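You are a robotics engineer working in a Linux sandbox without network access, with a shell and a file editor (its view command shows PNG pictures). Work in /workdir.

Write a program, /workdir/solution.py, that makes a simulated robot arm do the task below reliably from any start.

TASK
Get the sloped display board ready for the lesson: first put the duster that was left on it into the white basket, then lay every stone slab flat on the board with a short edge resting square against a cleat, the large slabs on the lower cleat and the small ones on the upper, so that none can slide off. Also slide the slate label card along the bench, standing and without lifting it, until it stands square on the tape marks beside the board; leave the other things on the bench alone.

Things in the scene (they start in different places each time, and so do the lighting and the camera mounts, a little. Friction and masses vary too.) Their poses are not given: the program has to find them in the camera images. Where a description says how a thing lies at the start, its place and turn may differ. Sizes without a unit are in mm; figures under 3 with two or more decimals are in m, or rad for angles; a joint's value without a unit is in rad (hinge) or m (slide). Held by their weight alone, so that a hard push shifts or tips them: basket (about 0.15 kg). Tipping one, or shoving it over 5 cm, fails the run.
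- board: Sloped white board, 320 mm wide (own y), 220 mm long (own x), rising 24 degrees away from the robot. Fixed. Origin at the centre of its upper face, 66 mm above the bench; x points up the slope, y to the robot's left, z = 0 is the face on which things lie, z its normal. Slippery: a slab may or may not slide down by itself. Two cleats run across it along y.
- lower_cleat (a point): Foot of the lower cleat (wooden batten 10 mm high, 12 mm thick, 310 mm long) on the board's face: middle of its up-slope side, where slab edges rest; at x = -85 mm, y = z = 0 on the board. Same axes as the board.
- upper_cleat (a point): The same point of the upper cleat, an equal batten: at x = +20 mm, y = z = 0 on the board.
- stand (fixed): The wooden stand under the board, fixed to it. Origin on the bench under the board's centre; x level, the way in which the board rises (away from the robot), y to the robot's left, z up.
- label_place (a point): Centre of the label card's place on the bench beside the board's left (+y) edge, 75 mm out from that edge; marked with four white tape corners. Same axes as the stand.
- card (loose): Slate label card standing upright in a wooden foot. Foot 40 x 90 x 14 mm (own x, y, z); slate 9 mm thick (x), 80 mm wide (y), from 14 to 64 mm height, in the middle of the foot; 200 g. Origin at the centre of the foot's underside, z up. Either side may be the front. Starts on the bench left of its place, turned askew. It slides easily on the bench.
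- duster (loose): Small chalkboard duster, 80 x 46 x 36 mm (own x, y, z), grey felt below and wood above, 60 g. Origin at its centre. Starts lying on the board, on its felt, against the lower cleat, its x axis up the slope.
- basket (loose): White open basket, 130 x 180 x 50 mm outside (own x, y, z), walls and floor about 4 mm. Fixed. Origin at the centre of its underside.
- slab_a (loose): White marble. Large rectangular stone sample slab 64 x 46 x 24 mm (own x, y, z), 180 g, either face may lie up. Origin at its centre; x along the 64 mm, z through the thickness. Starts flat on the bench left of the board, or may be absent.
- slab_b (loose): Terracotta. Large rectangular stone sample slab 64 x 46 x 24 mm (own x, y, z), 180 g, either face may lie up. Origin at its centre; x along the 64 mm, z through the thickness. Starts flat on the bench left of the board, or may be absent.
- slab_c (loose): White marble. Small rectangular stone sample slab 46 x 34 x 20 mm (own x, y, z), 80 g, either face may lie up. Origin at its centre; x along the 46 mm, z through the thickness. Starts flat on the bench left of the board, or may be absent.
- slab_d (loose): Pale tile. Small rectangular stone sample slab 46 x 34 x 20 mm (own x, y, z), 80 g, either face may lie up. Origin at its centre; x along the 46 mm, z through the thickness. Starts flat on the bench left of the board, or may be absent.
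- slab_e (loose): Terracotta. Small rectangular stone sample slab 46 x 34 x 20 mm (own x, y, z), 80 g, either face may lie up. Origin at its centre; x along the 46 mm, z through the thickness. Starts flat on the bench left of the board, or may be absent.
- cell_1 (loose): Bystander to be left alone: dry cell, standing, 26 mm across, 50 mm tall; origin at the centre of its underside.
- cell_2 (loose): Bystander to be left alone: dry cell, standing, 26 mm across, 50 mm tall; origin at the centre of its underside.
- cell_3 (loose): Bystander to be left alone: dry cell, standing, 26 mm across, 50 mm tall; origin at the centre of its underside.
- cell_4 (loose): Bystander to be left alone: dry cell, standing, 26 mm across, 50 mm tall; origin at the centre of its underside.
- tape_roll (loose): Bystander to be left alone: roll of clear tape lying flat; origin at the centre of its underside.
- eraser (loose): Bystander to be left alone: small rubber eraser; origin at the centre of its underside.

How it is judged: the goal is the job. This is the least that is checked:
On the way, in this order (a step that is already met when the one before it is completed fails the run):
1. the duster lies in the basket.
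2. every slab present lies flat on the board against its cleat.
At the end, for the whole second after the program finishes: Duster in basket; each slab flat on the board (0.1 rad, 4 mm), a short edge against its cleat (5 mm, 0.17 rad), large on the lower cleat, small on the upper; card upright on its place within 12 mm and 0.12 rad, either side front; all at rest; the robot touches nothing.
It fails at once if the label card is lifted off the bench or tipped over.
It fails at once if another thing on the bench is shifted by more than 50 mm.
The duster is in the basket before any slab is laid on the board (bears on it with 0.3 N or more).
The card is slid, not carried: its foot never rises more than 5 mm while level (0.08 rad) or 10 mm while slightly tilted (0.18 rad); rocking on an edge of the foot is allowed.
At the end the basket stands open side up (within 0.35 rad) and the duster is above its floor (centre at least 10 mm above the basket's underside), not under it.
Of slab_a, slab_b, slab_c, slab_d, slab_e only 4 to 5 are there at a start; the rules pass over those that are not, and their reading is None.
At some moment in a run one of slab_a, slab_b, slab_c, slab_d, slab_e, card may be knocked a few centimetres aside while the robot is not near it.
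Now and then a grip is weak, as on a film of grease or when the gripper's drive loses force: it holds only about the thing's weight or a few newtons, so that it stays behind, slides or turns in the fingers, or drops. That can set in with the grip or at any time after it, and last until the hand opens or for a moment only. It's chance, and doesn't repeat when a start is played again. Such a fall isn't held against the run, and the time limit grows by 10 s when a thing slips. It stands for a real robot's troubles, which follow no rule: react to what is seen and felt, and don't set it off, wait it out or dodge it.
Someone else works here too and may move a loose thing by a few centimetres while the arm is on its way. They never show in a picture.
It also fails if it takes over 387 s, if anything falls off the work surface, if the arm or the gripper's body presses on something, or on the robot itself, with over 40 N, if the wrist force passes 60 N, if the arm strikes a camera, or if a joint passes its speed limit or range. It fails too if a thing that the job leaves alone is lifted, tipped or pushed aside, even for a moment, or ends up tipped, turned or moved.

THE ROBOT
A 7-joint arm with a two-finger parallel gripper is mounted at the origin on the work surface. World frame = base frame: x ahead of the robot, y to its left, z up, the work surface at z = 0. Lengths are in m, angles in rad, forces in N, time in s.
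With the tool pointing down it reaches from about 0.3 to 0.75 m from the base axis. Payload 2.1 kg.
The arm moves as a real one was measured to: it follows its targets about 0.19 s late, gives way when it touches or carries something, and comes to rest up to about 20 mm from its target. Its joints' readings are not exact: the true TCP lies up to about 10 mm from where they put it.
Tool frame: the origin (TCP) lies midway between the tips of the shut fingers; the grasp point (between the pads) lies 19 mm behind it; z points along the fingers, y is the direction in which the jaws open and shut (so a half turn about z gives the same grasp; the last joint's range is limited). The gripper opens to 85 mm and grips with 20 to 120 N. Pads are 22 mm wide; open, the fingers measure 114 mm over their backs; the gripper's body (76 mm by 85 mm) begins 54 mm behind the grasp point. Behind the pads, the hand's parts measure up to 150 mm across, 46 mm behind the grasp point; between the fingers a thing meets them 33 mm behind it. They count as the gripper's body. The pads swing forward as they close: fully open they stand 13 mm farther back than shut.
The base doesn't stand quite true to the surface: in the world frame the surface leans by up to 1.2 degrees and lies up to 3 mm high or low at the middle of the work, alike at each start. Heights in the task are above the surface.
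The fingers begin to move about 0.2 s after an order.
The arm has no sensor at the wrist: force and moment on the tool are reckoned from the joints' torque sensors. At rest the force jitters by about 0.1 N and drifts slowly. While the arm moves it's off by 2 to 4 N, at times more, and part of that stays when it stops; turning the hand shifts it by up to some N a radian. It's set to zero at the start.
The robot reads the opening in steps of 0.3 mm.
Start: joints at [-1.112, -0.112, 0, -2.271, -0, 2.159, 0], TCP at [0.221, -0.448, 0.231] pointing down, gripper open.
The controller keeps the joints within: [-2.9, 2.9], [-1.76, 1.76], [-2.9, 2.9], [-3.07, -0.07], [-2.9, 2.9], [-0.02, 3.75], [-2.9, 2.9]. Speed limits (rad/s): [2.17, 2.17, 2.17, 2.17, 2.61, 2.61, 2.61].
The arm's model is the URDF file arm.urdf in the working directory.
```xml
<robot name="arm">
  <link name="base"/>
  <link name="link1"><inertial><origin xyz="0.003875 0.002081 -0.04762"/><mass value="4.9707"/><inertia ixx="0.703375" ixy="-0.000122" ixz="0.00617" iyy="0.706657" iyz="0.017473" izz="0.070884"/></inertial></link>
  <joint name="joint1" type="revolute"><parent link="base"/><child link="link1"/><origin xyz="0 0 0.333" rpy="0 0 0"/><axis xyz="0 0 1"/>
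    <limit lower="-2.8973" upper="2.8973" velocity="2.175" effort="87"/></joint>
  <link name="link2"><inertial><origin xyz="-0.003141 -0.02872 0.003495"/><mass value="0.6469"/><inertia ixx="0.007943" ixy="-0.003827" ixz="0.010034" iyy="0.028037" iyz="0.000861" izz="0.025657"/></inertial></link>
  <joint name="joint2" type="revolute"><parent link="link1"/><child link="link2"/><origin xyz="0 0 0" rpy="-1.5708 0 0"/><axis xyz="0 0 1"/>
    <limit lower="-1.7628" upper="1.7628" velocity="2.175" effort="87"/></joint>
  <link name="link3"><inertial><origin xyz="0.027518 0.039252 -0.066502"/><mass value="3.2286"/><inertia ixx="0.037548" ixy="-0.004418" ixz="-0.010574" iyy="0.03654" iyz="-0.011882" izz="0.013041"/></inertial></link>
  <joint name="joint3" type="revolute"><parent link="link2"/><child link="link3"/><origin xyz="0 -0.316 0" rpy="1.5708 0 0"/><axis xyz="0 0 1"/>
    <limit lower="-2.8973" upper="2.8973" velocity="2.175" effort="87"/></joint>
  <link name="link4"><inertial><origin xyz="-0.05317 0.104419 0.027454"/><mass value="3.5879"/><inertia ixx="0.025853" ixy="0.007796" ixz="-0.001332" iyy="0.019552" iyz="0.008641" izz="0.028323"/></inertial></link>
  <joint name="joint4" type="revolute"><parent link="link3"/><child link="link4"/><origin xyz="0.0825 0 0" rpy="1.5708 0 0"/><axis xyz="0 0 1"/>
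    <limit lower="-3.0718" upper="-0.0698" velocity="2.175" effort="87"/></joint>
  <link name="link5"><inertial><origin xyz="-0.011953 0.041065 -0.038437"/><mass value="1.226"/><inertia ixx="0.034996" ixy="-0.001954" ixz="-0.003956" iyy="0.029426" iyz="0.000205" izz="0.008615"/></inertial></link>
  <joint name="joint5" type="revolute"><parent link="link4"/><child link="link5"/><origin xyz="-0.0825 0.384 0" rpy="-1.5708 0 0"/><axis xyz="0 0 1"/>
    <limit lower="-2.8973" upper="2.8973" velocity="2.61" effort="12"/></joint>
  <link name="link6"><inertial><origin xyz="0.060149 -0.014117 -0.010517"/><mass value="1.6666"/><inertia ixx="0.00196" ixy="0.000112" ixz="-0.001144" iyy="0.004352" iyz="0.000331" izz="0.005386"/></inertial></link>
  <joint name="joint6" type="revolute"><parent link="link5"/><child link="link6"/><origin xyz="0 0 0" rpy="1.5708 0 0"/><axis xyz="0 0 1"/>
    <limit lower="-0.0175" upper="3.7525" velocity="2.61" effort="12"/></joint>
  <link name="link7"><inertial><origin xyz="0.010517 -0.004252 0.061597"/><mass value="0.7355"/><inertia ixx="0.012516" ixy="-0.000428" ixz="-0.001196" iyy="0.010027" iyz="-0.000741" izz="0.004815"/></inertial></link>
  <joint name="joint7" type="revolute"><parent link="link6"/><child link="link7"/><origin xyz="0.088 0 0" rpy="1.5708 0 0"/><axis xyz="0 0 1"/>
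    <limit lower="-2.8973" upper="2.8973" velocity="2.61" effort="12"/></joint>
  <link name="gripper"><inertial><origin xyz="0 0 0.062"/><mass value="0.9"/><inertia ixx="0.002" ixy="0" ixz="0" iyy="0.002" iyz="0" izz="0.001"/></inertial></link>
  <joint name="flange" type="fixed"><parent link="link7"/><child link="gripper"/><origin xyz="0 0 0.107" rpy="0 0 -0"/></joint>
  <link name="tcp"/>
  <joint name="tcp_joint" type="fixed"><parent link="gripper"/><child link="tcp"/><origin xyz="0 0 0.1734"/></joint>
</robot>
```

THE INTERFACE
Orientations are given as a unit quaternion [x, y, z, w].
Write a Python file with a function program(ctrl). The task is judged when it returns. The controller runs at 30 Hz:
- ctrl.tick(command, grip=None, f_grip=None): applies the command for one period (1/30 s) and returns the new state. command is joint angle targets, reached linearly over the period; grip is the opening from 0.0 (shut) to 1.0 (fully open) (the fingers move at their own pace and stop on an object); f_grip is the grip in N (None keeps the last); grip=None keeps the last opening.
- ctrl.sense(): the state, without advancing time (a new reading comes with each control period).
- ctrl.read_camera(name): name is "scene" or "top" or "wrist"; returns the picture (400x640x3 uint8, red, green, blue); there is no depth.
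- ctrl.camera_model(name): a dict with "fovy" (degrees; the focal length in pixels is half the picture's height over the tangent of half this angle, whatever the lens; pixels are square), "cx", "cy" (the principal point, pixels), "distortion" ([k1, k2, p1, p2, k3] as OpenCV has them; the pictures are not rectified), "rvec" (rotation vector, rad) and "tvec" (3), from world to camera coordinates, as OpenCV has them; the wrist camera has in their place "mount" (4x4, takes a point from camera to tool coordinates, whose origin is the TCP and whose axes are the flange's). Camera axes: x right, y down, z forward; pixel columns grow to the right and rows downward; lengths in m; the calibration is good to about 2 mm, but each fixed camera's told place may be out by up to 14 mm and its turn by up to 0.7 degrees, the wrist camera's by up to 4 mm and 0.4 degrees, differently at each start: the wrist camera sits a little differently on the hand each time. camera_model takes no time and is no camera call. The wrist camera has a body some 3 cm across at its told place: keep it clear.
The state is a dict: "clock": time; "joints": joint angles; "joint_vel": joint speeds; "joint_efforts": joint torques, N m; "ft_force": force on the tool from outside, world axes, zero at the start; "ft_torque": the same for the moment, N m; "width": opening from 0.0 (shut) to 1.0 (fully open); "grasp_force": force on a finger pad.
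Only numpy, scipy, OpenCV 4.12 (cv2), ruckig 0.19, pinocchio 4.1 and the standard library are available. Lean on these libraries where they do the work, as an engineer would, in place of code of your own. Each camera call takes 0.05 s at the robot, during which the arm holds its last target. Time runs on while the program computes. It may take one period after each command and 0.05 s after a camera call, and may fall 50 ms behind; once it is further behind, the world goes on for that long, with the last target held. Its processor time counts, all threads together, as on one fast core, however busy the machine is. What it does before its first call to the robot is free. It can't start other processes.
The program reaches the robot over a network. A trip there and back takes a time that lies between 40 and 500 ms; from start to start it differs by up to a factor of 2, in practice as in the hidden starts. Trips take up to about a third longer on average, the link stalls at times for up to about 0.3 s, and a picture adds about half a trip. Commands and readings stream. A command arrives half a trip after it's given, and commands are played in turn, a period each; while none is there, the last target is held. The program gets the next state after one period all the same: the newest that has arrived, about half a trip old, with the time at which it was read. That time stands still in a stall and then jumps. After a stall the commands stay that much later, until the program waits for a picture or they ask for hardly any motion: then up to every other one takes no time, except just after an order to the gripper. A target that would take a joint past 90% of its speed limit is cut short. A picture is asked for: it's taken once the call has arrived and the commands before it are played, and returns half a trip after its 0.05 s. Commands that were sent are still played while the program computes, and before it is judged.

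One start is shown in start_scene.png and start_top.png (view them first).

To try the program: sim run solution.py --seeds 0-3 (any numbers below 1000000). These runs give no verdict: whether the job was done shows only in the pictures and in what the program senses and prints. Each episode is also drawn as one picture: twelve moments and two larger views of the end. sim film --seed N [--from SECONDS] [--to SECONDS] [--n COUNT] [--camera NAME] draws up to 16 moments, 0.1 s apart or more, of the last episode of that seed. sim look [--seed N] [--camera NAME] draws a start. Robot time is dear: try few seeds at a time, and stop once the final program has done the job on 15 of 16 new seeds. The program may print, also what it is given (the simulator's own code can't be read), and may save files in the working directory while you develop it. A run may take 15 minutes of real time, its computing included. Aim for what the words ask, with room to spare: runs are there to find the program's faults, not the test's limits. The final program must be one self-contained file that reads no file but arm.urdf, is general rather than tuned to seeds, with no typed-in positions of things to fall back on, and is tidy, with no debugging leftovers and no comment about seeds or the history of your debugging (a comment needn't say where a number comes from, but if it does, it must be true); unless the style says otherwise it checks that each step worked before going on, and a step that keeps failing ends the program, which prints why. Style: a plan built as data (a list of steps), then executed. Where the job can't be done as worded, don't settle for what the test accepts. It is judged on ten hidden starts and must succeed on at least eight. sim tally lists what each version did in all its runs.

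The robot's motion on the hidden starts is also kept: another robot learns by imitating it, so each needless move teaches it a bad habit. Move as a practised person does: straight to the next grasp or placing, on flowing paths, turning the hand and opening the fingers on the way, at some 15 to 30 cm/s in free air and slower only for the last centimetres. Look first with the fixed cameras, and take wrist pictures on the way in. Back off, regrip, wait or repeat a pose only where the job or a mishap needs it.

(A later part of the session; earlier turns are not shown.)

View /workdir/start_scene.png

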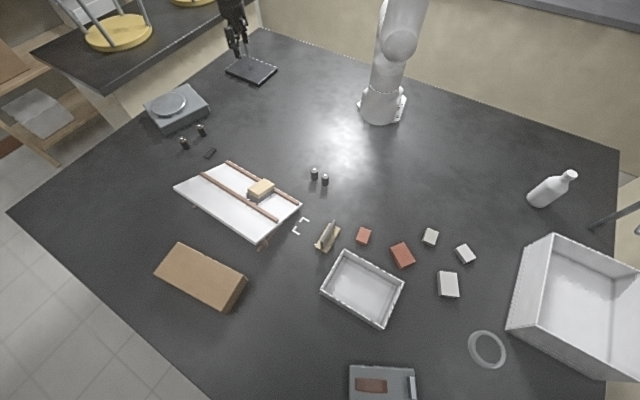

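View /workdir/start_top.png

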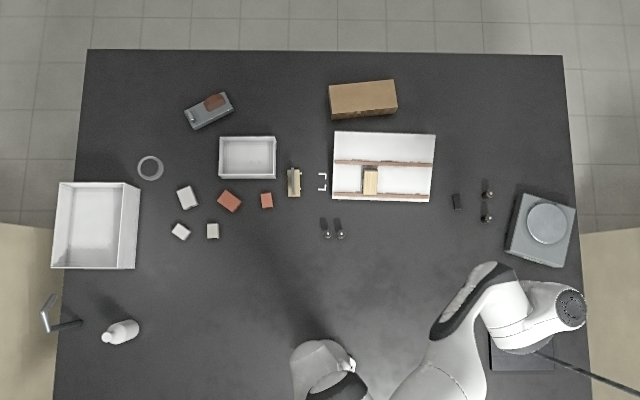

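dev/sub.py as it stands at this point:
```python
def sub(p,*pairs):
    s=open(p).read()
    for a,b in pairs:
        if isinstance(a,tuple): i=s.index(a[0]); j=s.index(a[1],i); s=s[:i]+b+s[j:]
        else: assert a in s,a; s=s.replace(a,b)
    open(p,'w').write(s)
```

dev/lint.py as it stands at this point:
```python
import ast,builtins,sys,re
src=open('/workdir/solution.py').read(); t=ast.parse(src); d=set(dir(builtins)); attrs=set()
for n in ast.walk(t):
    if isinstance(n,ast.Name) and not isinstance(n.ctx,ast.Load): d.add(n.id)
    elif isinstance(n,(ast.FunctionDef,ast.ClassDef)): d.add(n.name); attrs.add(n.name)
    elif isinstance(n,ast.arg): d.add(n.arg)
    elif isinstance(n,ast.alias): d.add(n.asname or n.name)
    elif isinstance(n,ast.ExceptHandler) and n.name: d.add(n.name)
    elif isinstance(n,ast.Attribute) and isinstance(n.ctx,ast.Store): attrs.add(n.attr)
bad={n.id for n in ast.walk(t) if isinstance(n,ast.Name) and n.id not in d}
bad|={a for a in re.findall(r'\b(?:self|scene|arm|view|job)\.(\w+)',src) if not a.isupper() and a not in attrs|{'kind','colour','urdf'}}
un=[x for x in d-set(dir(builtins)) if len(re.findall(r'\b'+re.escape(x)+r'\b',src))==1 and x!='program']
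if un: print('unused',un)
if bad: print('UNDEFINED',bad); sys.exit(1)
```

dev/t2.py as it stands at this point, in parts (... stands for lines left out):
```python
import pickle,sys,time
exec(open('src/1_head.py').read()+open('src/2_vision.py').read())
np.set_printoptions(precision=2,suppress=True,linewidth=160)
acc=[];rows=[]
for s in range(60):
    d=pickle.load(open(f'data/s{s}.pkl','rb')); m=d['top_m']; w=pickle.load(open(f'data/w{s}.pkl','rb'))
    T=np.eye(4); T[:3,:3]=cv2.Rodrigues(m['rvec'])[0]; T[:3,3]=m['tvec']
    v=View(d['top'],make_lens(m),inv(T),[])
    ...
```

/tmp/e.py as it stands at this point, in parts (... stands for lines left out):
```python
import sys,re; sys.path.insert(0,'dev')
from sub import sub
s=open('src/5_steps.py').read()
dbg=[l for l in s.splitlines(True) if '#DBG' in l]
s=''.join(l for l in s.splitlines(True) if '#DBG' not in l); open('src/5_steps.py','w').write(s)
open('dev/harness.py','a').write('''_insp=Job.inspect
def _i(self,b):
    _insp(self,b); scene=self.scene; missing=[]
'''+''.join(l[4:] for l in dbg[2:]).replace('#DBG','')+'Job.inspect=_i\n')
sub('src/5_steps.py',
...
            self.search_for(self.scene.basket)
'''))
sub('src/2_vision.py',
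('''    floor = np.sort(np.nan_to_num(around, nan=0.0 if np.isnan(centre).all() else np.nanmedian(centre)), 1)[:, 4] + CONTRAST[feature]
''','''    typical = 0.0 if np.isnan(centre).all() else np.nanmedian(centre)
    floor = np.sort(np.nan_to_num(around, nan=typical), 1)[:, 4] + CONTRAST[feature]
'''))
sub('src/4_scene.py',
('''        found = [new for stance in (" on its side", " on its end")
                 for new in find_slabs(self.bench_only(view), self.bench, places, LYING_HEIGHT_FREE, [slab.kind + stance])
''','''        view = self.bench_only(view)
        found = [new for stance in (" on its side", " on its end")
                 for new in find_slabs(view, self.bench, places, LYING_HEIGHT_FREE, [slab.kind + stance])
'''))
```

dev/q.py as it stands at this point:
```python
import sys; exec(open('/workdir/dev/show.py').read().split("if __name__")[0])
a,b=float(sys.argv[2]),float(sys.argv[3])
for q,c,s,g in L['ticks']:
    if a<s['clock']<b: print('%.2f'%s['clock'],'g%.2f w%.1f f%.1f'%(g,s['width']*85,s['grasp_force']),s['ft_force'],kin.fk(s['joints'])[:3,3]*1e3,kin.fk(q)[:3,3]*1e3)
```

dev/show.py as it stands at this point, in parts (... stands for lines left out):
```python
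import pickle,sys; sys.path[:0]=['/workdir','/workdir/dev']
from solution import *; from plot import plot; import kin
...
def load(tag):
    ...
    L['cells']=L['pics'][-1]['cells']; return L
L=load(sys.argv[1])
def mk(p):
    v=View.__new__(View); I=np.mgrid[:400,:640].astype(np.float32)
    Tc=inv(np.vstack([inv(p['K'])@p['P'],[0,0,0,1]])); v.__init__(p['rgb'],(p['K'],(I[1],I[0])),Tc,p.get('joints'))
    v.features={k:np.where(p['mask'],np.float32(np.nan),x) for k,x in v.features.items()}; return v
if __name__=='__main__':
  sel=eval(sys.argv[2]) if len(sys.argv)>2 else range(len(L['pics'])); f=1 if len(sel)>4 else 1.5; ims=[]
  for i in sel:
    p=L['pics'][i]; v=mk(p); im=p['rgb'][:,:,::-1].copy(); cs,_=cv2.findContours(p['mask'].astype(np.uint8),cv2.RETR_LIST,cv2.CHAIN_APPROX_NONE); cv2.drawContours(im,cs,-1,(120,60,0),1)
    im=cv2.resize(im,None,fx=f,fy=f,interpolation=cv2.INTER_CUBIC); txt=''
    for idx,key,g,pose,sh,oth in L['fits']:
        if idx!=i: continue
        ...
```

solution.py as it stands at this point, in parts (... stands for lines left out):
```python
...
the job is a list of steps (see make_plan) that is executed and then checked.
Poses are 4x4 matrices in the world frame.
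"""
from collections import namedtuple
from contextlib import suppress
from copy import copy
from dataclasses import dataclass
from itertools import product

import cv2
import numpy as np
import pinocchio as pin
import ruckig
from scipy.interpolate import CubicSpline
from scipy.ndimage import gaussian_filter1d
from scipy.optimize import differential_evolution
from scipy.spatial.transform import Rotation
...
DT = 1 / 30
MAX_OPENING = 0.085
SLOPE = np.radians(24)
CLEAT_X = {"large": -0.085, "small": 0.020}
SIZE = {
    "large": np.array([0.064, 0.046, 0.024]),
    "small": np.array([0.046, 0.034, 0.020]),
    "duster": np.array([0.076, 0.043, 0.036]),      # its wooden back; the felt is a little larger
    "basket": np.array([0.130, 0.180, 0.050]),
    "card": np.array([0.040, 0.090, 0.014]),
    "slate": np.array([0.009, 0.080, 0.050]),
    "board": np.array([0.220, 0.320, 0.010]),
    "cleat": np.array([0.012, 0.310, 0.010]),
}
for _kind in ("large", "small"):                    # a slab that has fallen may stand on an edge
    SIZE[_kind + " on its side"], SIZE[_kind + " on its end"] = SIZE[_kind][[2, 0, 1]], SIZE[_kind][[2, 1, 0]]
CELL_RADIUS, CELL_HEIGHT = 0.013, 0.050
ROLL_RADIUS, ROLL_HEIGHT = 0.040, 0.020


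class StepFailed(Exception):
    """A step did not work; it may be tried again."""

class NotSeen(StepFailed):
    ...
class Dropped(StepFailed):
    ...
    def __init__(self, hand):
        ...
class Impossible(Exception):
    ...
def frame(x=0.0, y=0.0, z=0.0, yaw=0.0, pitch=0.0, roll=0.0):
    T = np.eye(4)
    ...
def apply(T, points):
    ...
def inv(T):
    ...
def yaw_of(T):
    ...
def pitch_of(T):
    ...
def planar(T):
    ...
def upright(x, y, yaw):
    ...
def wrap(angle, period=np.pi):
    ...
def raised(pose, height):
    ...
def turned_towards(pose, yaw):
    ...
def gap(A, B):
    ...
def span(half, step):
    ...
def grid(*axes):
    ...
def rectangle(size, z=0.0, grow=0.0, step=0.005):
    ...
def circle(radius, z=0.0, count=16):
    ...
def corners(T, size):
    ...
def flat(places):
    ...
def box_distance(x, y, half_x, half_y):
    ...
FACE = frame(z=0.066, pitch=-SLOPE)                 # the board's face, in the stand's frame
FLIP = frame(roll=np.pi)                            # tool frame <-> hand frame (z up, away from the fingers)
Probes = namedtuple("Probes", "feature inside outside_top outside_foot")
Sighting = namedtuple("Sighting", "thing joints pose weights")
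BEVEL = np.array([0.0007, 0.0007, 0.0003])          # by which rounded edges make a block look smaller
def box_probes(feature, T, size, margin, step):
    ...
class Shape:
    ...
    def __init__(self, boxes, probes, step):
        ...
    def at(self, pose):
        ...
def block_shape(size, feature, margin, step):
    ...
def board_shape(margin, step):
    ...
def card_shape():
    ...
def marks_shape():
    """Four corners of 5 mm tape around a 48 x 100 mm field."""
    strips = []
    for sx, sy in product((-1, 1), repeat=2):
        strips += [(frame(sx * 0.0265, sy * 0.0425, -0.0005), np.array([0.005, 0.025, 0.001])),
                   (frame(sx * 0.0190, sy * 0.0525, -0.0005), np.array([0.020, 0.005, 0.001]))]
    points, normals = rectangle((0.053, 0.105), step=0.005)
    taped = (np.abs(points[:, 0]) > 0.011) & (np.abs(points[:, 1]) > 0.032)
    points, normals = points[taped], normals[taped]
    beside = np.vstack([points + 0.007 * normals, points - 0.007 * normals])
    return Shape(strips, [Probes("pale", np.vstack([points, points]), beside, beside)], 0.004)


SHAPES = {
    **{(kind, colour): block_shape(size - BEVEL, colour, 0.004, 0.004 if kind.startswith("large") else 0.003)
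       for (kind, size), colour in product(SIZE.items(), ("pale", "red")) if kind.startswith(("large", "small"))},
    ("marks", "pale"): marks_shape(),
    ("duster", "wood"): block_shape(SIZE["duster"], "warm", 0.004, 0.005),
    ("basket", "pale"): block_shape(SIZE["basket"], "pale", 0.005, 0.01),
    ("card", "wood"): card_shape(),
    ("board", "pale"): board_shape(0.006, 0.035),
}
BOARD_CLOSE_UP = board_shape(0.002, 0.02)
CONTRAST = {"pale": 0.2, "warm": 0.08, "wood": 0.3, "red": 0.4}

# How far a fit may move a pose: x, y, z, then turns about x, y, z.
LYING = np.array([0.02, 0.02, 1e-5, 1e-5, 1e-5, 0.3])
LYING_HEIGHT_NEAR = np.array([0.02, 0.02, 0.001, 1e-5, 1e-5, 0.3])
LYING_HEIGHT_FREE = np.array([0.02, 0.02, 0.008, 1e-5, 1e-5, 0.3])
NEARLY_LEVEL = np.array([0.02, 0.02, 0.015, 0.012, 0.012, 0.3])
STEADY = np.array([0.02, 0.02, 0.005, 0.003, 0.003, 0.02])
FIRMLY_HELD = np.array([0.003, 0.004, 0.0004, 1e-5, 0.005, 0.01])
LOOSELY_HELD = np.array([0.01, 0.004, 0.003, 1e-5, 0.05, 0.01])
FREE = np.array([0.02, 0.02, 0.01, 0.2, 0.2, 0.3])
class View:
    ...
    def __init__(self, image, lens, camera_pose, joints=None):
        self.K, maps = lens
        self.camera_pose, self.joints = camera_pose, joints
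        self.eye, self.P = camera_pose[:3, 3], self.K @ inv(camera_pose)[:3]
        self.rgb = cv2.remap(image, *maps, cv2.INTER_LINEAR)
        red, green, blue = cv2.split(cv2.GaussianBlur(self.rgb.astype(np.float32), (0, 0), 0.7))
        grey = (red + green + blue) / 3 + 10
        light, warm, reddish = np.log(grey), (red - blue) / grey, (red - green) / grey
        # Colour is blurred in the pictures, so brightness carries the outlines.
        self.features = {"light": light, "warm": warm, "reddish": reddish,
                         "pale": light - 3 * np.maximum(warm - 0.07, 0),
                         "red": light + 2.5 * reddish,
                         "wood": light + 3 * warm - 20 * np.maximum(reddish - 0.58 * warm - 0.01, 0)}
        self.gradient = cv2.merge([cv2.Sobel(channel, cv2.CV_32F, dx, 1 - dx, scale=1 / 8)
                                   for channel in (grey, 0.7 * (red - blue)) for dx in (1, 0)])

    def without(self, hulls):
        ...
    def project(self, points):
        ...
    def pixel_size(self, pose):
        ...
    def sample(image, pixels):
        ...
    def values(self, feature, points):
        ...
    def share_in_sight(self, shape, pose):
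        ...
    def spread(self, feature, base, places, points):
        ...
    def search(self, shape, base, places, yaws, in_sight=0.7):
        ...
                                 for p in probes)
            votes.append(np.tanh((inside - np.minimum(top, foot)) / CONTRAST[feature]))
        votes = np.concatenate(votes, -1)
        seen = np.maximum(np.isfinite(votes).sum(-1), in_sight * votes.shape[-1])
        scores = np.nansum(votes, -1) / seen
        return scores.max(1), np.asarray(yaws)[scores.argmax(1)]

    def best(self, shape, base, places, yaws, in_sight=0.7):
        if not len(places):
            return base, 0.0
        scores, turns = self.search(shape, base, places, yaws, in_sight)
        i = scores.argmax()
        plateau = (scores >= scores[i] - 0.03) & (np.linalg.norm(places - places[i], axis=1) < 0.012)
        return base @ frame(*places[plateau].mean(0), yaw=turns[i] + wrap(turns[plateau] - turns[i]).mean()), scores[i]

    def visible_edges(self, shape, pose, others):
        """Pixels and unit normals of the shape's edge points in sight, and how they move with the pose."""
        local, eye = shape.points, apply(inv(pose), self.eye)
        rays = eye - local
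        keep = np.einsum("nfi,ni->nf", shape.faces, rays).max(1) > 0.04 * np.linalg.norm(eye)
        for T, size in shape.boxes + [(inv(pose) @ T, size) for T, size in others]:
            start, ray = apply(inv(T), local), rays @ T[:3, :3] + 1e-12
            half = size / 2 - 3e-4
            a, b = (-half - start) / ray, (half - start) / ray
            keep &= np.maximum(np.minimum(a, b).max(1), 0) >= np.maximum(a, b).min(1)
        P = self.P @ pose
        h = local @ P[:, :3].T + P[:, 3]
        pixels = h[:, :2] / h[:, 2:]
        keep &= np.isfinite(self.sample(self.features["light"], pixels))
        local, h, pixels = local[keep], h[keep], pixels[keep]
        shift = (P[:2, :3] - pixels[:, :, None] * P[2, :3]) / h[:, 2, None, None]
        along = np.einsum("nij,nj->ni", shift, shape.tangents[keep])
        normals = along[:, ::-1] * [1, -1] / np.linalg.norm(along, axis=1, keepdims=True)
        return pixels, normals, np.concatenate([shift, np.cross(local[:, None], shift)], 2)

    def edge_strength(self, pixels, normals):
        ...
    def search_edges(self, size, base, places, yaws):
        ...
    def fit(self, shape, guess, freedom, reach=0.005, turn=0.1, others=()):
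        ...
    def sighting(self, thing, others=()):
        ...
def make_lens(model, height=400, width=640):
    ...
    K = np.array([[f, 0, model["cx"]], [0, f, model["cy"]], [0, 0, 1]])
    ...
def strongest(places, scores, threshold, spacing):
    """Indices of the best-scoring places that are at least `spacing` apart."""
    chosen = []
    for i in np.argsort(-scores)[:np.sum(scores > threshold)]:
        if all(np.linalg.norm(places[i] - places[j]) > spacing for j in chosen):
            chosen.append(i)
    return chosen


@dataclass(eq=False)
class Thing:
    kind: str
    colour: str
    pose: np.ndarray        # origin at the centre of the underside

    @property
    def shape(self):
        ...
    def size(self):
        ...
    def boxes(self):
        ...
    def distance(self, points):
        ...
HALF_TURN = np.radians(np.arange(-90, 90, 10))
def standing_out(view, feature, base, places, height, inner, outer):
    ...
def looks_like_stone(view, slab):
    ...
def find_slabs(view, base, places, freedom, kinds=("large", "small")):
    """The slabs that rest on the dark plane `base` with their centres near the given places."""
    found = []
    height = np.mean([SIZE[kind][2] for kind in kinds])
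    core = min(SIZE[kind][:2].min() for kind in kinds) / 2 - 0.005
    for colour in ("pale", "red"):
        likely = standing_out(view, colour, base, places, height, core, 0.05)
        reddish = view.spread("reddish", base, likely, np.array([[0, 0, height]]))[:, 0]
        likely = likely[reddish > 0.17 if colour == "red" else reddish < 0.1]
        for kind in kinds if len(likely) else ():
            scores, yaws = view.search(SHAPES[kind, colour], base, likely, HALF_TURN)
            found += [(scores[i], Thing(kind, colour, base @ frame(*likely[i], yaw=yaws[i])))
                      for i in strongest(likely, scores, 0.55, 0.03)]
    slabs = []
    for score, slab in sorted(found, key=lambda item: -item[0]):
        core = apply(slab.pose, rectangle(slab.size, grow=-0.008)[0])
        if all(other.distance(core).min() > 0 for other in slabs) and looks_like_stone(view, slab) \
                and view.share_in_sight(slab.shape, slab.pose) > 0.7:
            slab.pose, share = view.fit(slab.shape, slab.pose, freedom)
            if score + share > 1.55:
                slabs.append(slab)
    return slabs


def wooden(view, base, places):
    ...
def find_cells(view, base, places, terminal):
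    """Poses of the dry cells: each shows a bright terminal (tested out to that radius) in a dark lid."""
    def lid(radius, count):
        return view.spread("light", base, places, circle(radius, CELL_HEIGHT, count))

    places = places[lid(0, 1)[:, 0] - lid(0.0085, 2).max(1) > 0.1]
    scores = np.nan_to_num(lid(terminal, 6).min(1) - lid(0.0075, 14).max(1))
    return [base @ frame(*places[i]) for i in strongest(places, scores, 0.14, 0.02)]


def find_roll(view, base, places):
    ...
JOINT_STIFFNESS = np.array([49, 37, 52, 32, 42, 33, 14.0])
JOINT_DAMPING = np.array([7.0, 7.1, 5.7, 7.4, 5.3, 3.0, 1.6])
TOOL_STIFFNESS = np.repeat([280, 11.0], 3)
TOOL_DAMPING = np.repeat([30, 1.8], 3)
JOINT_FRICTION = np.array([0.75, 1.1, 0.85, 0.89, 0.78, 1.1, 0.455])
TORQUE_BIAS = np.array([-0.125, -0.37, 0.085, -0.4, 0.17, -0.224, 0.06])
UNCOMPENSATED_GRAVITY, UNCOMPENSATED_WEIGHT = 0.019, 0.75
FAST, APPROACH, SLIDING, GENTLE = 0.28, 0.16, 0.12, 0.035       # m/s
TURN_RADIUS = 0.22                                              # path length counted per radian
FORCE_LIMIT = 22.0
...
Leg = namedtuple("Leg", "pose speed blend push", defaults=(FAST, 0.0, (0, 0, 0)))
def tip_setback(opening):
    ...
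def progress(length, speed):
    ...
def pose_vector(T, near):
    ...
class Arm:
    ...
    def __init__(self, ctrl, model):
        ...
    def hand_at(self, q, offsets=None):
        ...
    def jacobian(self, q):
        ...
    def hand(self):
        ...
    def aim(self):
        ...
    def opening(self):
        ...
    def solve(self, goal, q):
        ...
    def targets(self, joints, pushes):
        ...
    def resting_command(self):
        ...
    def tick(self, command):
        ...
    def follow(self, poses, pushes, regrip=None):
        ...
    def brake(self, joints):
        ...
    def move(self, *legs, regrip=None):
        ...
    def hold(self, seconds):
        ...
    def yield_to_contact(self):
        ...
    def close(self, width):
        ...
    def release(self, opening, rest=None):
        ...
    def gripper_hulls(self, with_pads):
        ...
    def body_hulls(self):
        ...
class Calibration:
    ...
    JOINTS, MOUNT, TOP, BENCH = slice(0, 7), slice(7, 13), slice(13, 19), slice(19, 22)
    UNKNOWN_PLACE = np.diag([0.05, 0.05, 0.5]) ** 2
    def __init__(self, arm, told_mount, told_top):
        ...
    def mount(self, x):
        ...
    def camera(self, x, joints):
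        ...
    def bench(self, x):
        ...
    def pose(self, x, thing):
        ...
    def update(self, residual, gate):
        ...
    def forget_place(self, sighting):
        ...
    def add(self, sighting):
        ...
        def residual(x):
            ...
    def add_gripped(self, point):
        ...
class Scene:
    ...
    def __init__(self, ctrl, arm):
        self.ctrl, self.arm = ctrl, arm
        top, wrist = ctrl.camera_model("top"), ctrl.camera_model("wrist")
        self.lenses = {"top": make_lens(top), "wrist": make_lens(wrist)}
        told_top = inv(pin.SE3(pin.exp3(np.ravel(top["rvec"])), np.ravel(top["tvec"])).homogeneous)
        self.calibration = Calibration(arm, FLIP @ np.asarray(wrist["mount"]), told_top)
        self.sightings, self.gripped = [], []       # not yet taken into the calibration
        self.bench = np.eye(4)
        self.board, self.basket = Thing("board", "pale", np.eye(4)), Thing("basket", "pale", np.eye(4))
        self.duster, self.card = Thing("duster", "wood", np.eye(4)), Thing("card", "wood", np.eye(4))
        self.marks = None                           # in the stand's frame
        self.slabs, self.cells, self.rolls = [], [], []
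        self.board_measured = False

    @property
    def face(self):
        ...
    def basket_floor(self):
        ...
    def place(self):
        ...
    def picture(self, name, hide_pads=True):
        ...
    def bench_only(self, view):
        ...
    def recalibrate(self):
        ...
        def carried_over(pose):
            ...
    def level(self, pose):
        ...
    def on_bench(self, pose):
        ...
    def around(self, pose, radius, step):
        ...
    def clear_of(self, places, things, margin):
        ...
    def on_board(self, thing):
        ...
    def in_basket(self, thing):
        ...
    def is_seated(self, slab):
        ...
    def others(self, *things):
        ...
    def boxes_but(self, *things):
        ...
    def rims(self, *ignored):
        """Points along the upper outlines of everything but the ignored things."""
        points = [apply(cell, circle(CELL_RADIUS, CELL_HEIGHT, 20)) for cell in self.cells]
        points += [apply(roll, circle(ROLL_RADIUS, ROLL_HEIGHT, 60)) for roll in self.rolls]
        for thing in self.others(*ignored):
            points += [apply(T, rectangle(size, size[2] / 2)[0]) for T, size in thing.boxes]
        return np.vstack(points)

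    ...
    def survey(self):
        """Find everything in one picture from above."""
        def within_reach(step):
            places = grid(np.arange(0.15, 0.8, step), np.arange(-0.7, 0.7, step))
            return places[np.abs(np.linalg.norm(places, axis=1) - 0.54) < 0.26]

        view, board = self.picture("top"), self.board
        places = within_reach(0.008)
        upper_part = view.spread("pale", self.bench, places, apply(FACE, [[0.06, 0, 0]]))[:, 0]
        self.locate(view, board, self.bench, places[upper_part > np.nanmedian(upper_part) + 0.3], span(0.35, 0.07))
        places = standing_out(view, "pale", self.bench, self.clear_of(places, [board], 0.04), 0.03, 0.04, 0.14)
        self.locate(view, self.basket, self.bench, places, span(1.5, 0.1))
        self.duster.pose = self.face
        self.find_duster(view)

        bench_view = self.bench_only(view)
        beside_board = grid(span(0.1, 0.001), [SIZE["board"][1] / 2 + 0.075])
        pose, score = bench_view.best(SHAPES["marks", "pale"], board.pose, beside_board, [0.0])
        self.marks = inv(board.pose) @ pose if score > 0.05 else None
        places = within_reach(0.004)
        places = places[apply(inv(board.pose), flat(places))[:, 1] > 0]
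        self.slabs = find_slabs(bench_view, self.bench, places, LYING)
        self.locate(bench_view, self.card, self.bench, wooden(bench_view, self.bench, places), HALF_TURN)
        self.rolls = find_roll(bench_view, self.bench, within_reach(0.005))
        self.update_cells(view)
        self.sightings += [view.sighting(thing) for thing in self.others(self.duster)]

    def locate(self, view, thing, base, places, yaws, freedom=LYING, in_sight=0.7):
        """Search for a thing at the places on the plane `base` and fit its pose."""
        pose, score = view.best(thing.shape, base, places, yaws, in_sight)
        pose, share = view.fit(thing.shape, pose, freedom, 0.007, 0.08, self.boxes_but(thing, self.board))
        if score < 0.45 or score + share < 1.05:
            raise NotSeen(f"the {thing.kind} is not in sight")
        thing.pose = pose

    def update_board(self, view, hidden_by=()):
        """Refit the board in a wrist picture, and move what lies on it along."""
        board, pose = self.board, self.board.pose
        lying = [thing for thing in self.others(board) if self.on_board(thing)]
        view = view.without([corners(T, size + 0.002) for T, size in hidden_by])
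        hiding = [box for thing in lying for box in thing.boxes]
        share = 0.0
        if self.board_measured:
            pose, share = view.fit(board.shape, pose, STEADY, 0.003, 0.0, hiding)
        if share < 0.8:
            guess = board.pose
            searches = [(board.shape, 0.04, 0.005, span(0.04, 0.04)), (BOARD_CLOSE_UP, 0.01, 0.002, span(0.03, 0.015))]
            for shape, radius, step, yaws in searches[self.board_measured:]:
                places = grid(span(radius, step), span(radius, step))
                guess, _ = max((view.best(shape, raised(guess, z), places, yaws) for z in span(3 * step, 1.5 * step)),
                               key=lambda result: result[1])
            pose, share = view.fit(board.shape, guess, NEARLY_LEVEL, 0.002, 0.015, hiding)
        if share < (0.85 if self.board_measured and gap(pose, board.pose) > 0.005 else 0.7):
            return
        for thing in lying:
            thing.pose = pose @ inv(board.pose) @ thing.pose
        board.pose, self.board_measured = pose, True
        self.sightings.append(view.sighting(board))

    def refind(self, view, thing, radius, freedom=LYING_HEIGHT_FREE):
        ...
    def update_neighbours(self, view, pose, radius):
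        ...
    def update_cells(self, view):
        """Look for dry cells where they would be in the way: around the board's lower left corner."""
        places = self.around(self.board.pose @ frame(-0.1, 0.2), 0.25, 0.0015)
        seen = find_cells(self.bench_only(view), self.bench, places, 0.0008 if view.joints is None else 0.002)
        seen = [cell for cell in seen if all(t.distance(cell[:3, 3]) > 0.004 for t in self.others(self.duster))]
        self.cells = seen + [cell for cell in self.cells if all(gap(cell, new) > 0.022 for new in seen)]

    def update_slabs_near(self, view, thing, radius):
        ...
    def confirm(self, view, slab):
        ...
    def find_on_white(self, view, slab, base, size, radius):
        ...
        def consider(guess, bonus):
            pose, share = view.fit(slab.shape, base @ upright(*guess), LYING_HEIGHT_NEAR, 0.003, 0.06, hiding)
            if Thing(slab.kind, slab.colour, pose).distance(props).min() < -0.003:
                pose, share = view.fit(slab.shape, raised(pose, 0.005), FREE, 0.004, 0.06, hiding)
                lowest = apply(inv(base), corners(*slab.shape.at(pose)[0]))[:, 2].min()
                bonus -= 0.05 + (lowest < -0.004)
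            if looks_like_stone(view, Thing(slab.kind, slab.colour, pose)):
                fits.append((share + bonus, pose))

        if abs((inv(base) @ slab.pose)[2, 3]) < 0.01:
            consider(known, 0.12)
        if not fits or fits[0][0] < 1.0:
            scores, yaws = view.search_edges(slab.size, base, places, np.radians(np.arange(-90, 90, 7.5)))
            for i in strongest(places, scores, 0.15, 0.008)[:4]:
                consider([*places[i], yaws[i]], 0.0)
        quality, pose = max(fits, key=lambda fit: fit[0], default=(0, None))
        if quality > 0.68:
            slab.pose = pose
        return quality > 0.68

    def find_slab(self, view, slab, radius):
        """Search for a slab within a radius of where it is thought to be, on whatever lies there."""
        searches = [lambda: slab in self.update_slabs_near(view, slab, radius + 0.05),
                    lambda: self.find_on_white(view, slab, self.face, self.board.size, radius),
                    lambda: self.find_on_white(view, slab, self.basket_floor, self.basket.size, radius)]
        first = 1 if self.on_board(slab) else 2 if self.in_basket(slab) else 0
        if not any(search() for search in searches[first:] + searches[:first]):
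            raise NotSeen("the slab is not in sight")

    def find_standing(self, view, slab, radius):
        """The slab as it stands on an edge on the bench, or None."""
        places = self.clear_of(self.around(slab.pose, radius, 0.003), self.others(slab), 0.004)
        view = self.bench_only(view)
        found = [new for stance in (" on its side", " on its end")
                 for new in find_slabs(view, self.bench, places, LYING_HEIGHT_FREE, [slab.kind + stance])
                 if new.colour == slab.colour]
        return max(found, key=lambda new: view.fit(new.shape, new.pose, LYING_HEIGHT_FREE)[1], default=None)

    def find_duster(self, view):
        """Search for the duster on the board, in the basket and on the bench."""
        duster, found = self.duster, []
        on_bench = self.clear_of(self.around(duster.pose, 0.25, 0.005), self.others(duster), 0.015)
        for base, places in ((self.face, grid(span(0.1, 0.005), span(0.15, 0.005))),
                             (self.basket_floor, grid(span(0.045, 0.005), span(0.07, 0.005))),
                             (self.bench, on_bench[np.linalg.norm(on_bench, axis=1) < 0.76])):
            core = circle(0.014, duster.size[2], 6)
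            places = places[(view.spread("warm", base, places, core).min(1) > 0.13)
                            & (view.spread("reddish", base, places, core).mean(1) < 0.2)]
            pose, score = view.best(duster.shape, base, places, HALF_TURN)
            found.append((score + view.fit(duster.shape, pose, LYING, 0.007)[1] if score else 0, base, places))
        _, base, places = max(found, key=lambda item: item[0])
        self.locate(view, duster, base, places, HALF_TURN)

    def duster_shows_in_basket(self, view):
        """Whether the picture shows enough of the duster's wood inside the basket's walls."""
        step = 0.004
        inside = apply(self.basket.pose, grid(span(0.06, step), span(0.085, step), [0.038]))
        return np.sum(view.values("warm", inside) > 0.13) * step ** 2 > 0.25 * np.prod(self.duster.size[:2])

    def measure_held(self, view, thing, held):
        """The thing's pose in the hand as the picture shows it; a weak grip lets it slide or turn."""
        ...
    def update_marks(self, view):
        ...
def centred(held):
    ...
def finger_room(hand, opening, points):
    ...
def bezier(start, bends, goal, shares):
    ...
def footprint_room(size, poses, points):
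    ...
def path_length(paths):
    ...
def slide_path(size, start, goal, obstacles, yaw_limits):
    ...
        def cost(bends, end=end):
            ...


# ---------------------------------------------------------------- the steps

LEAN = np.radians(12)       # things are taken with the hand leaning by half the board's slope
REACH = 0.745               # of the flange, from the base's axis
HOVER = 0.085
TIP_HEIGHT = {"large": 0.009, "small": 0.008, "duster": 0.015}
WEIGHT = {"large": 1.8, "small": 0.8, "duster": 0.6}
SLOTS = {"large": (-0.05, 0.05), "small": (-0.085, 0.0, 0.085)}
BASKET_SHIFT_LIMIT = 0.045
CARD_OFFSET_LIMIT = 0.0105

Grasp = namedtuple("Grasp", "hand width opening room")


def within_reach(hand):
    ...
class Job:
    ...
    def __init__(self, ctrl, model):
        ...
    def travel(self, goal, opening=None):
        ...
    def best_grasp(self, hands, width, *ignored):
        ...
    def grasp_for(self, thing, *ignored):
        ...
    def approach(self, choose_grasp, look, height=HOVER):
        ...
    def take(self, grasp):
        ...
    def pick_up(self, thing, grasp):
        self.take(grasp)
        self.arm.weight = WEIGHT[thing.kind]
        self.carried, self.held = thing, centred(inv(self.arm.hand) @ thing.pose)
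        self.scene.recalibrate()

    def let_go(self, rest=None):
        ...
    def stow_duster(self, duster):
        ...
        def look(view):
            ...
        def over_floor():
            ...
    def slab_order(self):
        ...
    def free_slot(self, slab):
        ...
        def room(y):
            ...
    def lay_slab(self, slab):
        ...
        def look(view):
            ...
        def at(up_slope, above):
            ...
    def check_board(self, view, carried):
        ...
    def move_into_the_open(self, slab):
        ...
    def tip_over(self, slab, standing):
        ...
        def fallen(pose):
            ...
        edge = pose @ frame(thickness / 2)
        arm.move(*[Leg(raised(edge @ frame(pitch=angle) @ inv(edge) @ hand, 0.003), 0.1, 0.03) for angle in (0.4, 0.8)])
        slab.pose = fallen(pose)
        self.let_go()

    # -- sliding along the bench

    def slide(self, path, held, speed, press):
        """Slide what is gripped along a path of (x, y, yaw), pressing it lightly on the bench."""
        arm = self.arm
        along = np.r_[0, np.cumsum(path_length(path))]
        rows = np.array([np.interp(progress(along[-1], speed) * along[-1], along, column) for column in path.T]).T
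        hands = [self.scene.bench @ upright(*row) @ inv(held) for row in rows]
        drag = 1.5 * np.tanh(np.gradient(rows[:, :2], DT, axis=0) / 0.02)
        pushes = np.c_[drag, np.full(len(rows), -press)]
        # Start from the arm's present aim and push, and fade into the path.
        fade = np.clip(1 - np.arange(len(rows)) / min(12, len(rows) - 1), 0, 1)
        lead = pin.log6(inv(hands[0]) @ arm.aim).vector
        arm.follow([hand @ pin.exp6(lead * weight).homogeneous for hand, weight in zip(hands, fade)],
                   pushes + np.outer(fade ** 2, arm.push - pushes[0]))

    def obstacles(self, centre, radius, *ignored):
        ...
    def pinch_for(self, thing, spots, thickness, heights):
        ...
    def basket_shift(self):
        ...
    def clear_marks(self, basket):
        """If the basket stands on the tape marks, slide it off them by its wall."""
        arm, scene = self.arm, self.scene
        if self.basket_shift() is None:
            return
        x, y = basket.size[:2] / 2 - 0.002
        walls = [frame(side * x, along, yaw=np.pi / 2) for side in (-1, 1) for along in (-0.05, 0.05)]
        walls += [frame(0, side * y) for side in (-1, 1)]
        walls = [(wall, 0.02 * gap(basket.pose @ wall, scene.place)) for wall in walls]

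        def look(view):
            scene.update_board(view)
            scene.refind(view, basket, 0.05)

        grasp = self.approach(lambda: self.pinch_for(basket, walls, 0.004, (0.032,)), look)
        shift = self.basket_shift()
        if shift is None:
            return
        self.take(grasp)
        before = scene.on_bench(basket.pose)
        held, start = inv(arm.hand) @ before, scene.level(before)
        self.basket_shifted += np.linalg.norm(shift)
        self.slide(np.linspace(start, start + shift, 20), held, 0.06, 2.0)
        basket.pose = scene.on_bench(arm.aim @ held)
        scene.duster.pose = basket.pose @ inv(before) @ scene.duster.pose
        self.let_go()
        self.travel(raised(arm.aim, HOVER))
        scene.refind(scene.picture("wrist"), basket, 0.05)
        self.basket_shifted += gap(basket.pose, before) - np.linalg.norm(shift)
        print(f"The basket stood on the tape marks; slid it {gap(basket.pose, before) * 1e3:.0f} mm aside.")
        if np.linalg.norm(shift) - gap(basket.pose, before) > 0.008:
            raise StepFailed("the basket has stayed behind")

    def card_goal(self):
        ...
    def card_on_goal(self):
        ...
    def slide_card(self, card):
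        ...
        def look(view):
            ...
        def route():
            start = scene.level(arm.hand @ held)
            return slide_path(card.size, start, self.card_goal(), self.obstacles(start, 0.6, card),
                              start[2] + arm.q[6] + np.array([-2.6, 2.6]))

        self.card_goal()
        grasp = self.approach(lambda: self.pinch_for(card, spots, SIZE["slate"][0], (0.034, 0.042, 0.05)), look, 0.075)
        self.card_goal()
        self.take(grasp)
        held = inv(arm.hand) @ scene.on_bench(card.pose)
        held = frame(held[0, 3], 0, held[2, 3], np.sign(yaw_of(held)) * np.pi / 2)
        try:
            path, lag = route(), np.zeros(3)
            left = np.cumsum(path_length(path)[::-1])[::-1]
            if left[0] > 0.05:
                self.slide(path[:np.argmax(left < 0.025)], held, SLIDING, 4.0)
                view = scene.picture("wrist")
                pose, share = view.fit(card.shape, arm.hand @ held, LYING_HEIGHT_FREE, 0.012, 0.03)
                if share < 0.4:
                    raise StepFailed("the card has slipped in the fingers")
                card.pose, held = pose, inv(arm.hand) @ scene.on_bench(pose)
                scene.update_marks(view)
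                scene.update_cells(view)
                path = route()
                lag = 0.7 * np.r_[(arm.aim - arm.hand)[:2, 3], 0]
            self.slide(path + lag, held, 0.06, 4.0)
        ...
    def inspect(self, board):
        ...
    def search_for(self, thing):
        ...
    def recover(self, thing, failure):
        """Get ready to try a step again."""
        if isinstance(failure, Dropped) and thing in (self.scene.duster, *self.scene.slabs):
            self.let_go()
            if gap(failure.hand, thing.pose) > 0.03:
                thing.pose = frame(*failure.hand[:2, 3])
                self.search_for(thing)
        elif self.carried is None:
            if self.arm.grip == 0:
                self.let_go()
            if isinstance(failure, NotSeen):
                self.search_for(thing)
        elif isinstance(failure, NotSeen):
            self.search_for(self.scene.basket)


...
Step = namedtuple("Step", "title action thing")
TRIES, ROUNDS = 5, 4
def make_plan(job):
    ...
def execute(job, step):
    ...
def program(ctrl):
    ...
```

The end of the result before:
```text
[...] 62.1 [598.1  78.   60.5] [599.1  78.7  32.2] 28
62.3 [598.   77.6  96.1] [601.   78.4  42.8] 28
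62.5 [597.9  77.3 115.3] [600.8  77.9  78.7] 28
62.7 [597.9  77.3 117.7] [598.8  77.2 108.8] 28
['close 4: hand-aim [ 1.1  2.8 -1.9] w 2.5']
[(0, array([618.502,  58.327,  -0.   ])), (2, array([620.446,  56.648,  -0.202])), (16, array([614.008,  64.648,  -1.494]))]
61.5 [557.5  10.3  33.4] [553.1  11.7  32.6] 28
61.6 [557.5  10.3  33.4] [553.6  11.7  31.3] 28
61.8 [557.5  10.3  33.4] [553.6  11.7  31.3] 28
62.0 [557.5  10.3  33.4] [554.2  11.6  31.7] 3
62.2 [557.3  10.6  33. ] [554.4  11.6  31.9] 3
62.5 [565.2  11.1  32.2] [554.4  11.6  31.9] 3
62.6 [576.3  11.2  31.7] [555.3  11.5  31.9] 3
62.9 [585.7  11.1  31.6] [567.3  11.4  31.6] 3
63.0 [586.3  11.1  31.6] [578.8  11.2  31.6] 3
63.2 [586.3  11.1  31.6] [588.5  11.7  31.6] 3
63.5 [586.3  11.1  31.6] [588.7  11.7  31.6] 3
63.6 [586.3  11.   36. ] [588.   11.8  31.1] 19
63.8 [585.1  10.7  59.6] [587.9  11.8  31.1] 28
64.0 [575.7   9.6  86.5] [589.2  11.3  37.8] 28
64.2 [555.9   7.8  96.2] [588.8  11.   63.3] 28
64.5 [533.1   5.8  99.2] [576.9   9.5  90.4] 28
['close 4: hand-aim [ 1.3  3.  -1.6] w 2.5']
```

```bash
cd /workdir; cat > /tmp/e.py <<'E'
import sys,re; sys.path.insert(0,'dev')
from sub import sub
sub('src/1_head.py',
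('''    "basket": np''','''    "duster on its side": np.array([0.078, 0.036, 0.045]),
    "basket": np'''),
('''CELL_RADIUS, CELL_HEIGHT''','''SLAB_STOCK = {("large", "pale"): 1, ("large", "red"): 1, ("small", "pale"): 2, ("small", "red"): 1}
CELL_RADIUS, CELL_HEIGHT'''))
sub('src/2_vision.py',
('''    ("basket", "pale"): block''','''    ("duster", "felt"): block_shape(SIZE["duster"] + [0.003, 0.002, 0], "tinted", 0.004, 0.005),
    ("duster on its side", "felt"): block_shape(SIZE["duster on its side"], "tinted", 0.004, 0.005),
    ("basket", "pale"): block'''),
('"red": 0.4}','"red": 0.4, "tinted": 0.02}'),
('''                         "red": light''','''                         "tinted": np.abs(warm - np.median(warm[::8, ::8])),
                         "red": light'''),
(('''    def best(self''','''    def visible_edges'''),
'''    def ranked(self, shape, base, places, yaws, in_sight=0.7):
        """The few best poses and their scores, the best first."""
        if not len(places):
            return
        scores, turns = self.search(shape, base, places, yaws, in_sight)
        for i in islice(strongest(places, scores, scores.max() - 0.2, 0.009), 4):
            plateau = (np.abs(scores - scores[i]) <= 0.03) & (np.linalg.norm(places - places[i], axis=1) < 0.012)
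            yield base @ frame(*places[plateau].mean(0), yaw=turns[i] + wrap(turns[plateau] - turns[i]).mean()), scores[i]

    def best(self, shape, base, places, yaws):
        return next(self.ranked(shape, base, places, yaws), (base, 0.0))

'''.replace('''            yield base @ frame(*places[plateau].mean(0), yaw=turns[i] + wrap(turns[plateau] - turns[i]).mean()), scores[i]''','''            yaw = turns[i] + wrap(turns[plateau] - turns[i]).mean()
            yield base @ frame(*places[plateau].mean(0), yaw=yaw), scores[i]''')),
(('''    chosen = []
    for i in np.argsort''','''@dataclass'''),
'''    order = np.argsort(-scores)[:np.sum(scores > threshold)]
    while len(order):
        yield order[0]
        order = order[np.linalg.norm(places[order] - places[order[0]], axis=1) > spacing]


'''),
('''            if score + share > 1.55:
                slabs.append(slab)
''','''            middle = (inv(base) @ slab.pose)[None, :2, 3]
            if score + share > 1.55 and len(standing_out(view, slab.colour, base, middle, height, core, 0.05)):
                slabs.append(slab)
'''),
('''        core = apply(slab.pose, rectangle(slab.size, grow=-0.008)[0])
        if all(other.distance(core).min()''','''        inner = apply(slab.pose, rectangle(slab.size, grow=-0.008)[0])
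        if all(other.distance(inner).min()'''),
("strongest(places, scores, 0.14, 0.02)","strongest(places, scores, 0.14, 0.025)"),
('''with their centres near the given places."""''','''with their centres near the given places, the clearest first."""'''))
sub('src/1_head.py',("from itertools import product","from itertools import islice, product"))
sub('src/4_scene.py',
("strongest(places, scores, 0.15, 0.008)[:4]","islice(strongest(places, scores, 0.15, 0.008), 4)"),
("gap(cell, new) > 0.022","gap(cell, new) > 0.024"),
('''        self.board_measured = False
''','''        self.board_measured = False
        self.lifted = set()                         # things that may have fallen, anywhere and any way up
'''),
('''        self.slabs = find_slabs(bench_view, self.bench, places, LYING)
''','''        found = find_slabs(bench_view, self.bench, places, LYING)
        self.slabs = [slab for sort, count in SLAB_STOCK.items()
                      for slab in [slab for slab in found if (slab.kind, slab.colour) == sort][:count]]
        if len(self.slabs) < 4:
            raise NotSeen("fewer than four slabs are in sight")
'''),
(('''        """Search for a thing at the places on the plane''','''    def update_board'''),
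'''        """Search for a thing at the places on the plane `base` and fit its pose; returns how well it matches."""
        fits = []
        for pose, score in view.ranked(thing.shape, base, places, yaws, in_sight):
            pose, share = view.fit(thing.shape, pose, freedom, 0.007, 0.08, self.boxes_but(thing, self.board))
            if score > 0.45 and score + share > 1.05:
                fits.append((score + 2 * share, pose))
                if share > 0.9:
                    break
        if not fits:
            raise NotSeen(f"the {thing.kind} is not in sight")
        quality, thing.pose = max(fits, key=lambda fit: fit[0])
        return quality

'''),
(('''    def find_slab(self''','''    def find_standing'''),
'''    def find_leaning(self, view, slab):
        """Search for a slab near its known pose, with one edge propped up on something."""
        base = self.on_bench(slab.pose)
        tilts = [frame(z=slab.size[0] / 2 * abs(np.sin(a)), pitch=a) for a in (-0.7, -0.35, 0.35, 0.7)]
        tilts += [frame(z=slab.size[1] / 2 * abs(np.sin(a)), roll=a) for a in (-0.5, 0.5)]
        top = frame(z=slab.size[2])
        guesses = [base @ frame(*-(tilt @ top)[:2, 3]) @ tilt for tilt in tilts]
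        pose, share = max((view.fit(slab.shape, guess, FREE, 0.009, 0.1) for guess in guesses), key=lambda fit: fit[1])
        lowest = apply(inv(self.bench), corners(*slab.shape.at(pose)[0]))[:, 2].min()
        if share < 0.85 or abs(lowest) > 0.006 or not looks_like_stone(view, Thing(slab.kind, slab.colour, pose)):
            return False
        slab.pose = pose
        return True

    def find_slab(self, view, slab, radius):
        """Search for a slab within a radius of where it is thought to be, on whatever lies there."""
        searches = [lambda: slab in self.update_slabs_near(view, slab, radius + 0.05)]
        if slab in self.lifted:
            searches += [lambda: view.joints is not None and self.find_leaning(view, slab),
                         lambda: self.find_on_white(view, slab, self.face, self.board.size, radius),
                         lambda: self.find_on_white(view, slab, self.basket_floor, self.basket.size, radius)]
        first = 2 if self.on_board(slab) else 3 if self.in_basket(slab) else 0
        if not any(search() for search in searches[first:] + searches[:first]):
            raise NotSeen("the slab is not in sight")

'''),
(('''        duster, found = self.duster, []''','''    def duster_shows'''),
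'''        duster, found = self.duster, []
        on_bench = self.clear_of(self.around(duster.pose, 0.25, 0.005), self.others(duster), 0.015)
        grounds = [(self.face, grid(span(0.1, 0.005), span(0.15, 0.005))),
                   (self.basket_floor, grid(span(0.045, 0.005), span(0.07, 0.005))),
                   (self.bench, on_bench[np.linalg.norm(on_bench, axis=1) < 0.76])]
        stances = [("duster", "wood", "warm", 0.13)]
        if duster in self.lifted:
            stances += [("duster", "felt", "tinted", 0.015), ("duster on its side", "felt", "tinted", 0.015)]
        for (base, places), (duster.kind, duster.colour, feature, least) in product(grounds, stances):
            core = circle(0.014, duster.size[2], 6)
            places = places[(view.spread(feature, base, places, core).min(1) > least)
                            & (view.spread("reddish", base, places, core).mean(1) < 0.2)]
            with suppress(NotSeen):
                quality = self.locate(view, duster, base, places, HALF_TURN) + 0.2 * (duster.colour == "wood")
                found.append((quality, duster.kind, duster.colour, duster.pose))
        if not found:
            duster.kind, duster.colour = stances[0][:2]
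            raise NotSeen("the duster is not in sight")
        _, duster.kind, duster.colour, duster.pose = max(found, key=lambda item: item[0])

'''))
sub('src/5_steps.py',
('"duster": 0.015}','"duster": 0.015, "duster on its side": 0.02}'),
('"duster": 0.6}','"duster": 0.6, "duster on its side": 0.6}'),
("BASKET_SHIFT_LIMIT = 0.045","BASKET_SHIFT_LIMIT = 0.044"),
('''        self.arm.weight = WEIGHT[thing.kind]
''','''        self.arm.weight = WEIGHT[thing.kind]
        self.scene.lifted.add(thing)
'''),
('''    def slide(self, path, held, speed, press):
        """Slide what is gripped along a path of (x, y, yaw), pressing it lightly on the bench."""''',
'''    def slide(self, path, held, speed, press, friction):
        """Slide what is gripped along a path of (x, y, yaw) against a friction force, pressing it on the bench."""'''),
("drag = 1.5 * np.tanh","drag = friction * np.tanh"),
("held, 0.06, 2.0)","held, 0.06, 2.0, 0.0)"),("SLIDING, 4.0)","SLIDING, 4.0, 1.5)"),("held, 0.06, 4.0)","held, 0.06, 4.0, 1.5)"),
('''            if isinstance(failure, NotSeen):
                self.search_for(thing)''','''            if isinstance(failure, NotSeen) and thing is not None:
                self.search_for(thing)'''))
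E
python3 /tmp/e.py; cat src/[1-5]_*.py > solution.py; awk 'length>120{print FNR": "length}' solution.py; python3 dev/lint.py
cat > dev/c1.py <<'E'
import sys,glob,time; sys.argv=['','18']; exec(open('/workdir/dev/show.py').read().split("if __name__")[0])
def scene_at(p):
    sc=Scene.__new__(Scene); sc.bench=p['bench']; th=[Thing(*x) for x in p['things']]; sc.board,sc.basket,sc.duster,sc.card=th[:4]; sc.slabs=th[4:]
    sc.cells=p['cells']; sc.rolls=p['rolls']; sc.marks=p['marks']; sc.lifted=set(); sc.sightings=[]; sc.board_measured=True; return sc
E
cat dev/c1.py - > dev/c2.py <<'E'
L=load(17)
for i in (1,2,3,4,5):
    p=L['pics'][i]; sc=scene_at(p); v=mk(p)
    if i<3: sc.update_board(v) if i==2 else setattr(sc.board,'pose',[f[3] for f in L['fits'] if f[0]==1][0])
    else: sc.lifted.add(sc.duster)
    t0=time.time()
    try: sc.find_duster(v); print(i,sc.duster.kind,sc.duster.colour,(inv(sc.face)@sc.duster.pose)[:3,3]*1e3,v.fit(sc.duster.shape,sc.duster.pose,LYING)[1],time.time()-t0)
    except NotSeen: print(i,'no',time.time()-t0)
L=load(21)
for i in (13,15,16):
    p=L['pics'][i]; sc=scene_at(p); v=mk(p); s=[s for s in sc.slabs if (s.kind,s.colour)==('large','red')][0]; sc.lifted.add(s); t0=time.time()
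    try: sc.find_slab(v,s,.07 if i==15 else .2); print(i,s.pose[:3,3]*1e3,pin.rpy.matrixToRpy(s.pose[:3,:3])*57,time.time()-t0)
    except NotSeen: print(i,'no',time.time()-t0)
E
python3 dev/c2.py; cat dev/t2.py | head -30; python3 -c "
import pickle; d=pickle.load(open('data/s0.pkl','rb')); print(type(d), d.keys() if hasattr(d,'keys') else len(d))"
```

```text
1 duster wood [-44.4 -25.2   0. ] 0.9347826086956522 0.018584489822387695
2 duster wood [-44.1 -24.    0. ] 0.9565217391304348 0.012440204620361328
3 duster on its side felt [ 54.3 268.7 -96.4] 0.6590909090909091 0.14578914642333984
4 duster felt [ 48.1 267.7 -93.7] 0.978494623655914 0.0701904296875
5 duster felt [ 50.8 265.6 -94.9] 0.5833333333333334 0.13796615600585938
13 no 0.8863286972045898
15 [ 369.8 -176.9   18.1] [ -0.1 -39.2  -2.1] 0.029081344604492188
16 [ 369.2 -178.2   20. ] [ -0.8 -38.9  -2.2] 0.03589987754821777
import pickle,sys,time
exec(open('src/1_head.py').read()+open('src/2_vision.py').read())
np.set_printoptions(precision=2,suppress=True,linewidth=160)
acc=[];rows=[]
for s in range(60):
    d=pickle.load(open(f'data/s{s}.pkl','rb')); m=d['top_m']; w=pickle.load(open(f'data/w{s}.pkl','rb'))
    T=np.eye(4); T[:3,:3]=cv2.Rodrigues(m['rvec'])[0]; T[:3,3]=m['tvec']
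    v=View(d['top'],make_lens(m),inv(T),[])
    g=grid(span(.1,.0005),span(.1,.0005)); im=v.spread('pale',w['B']@PLACE,g,np.zeros((1,3))).reshape(401,401); acc.append(np.exp(im))
    if s%4==0:
      n,lab,st,c=cv2.connectedComponentsWithStats((v.features['warm']>.13).astype(np.uint8))
      print(s,[ (int(st[i,4]),round(float(np.median(v.features['warm'][lab==i])),2),round(float(np.median(v.features['red'][lab==i])),2)) for i in range(1,n) if 60<st[i,4] and 150<c[i,0]<450 and 120<c[i,1]<290], 'board %.2f'%v.values('warm',apply(w['B']@FACE,[[.07,0,0]]))[0])
a=np.median(acc,0); a=(a-a.min())/(a.max()-a.min())*255
a=cv2.resize(a.astype(np.uint8),None,fx=2,fy=2); a=cv2.cvtColor(a,8)
for k in range(0,802,40): a[k,::4]=(0,255,0); a[::4,k]=(0,255,0)
cv2.imwrite('pics/z.png',np.hstack([a,cv2.resize(cv2.cvtColor(np.vstack([np.hstack(acc[i*6:i*6+6]) for i in range(6)]).clip(0,255).astype(np.uint8),8),(802,802),interpolation=cv2.INTER_AREA)]))
d=pickle.load(open('data/sysid0.pkl','rb'))
for k in (2,3,7,8):
      v=View(d['pics'][k][-1],make_lens(d['m']['wrist']),np.eye(4),[])
      n,lab,st,c=cv2.connectedComponentsWithStats((v.features['warm']>.13).astype(np.uint8))
      print(k,[ (c[i].astype(int).tolist(),round(float(np.median(v.features['warm'][lab==i])),2),round(float(np.median(v.features['red'][lab==i])),2)) for i in range(1,n) if 600<st[i,4]])
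<class 'dict'> dict_keys(['s', 'top', 'top_m', 'scene', 'scene_m', 'wrist', 'wrist_m'])
```

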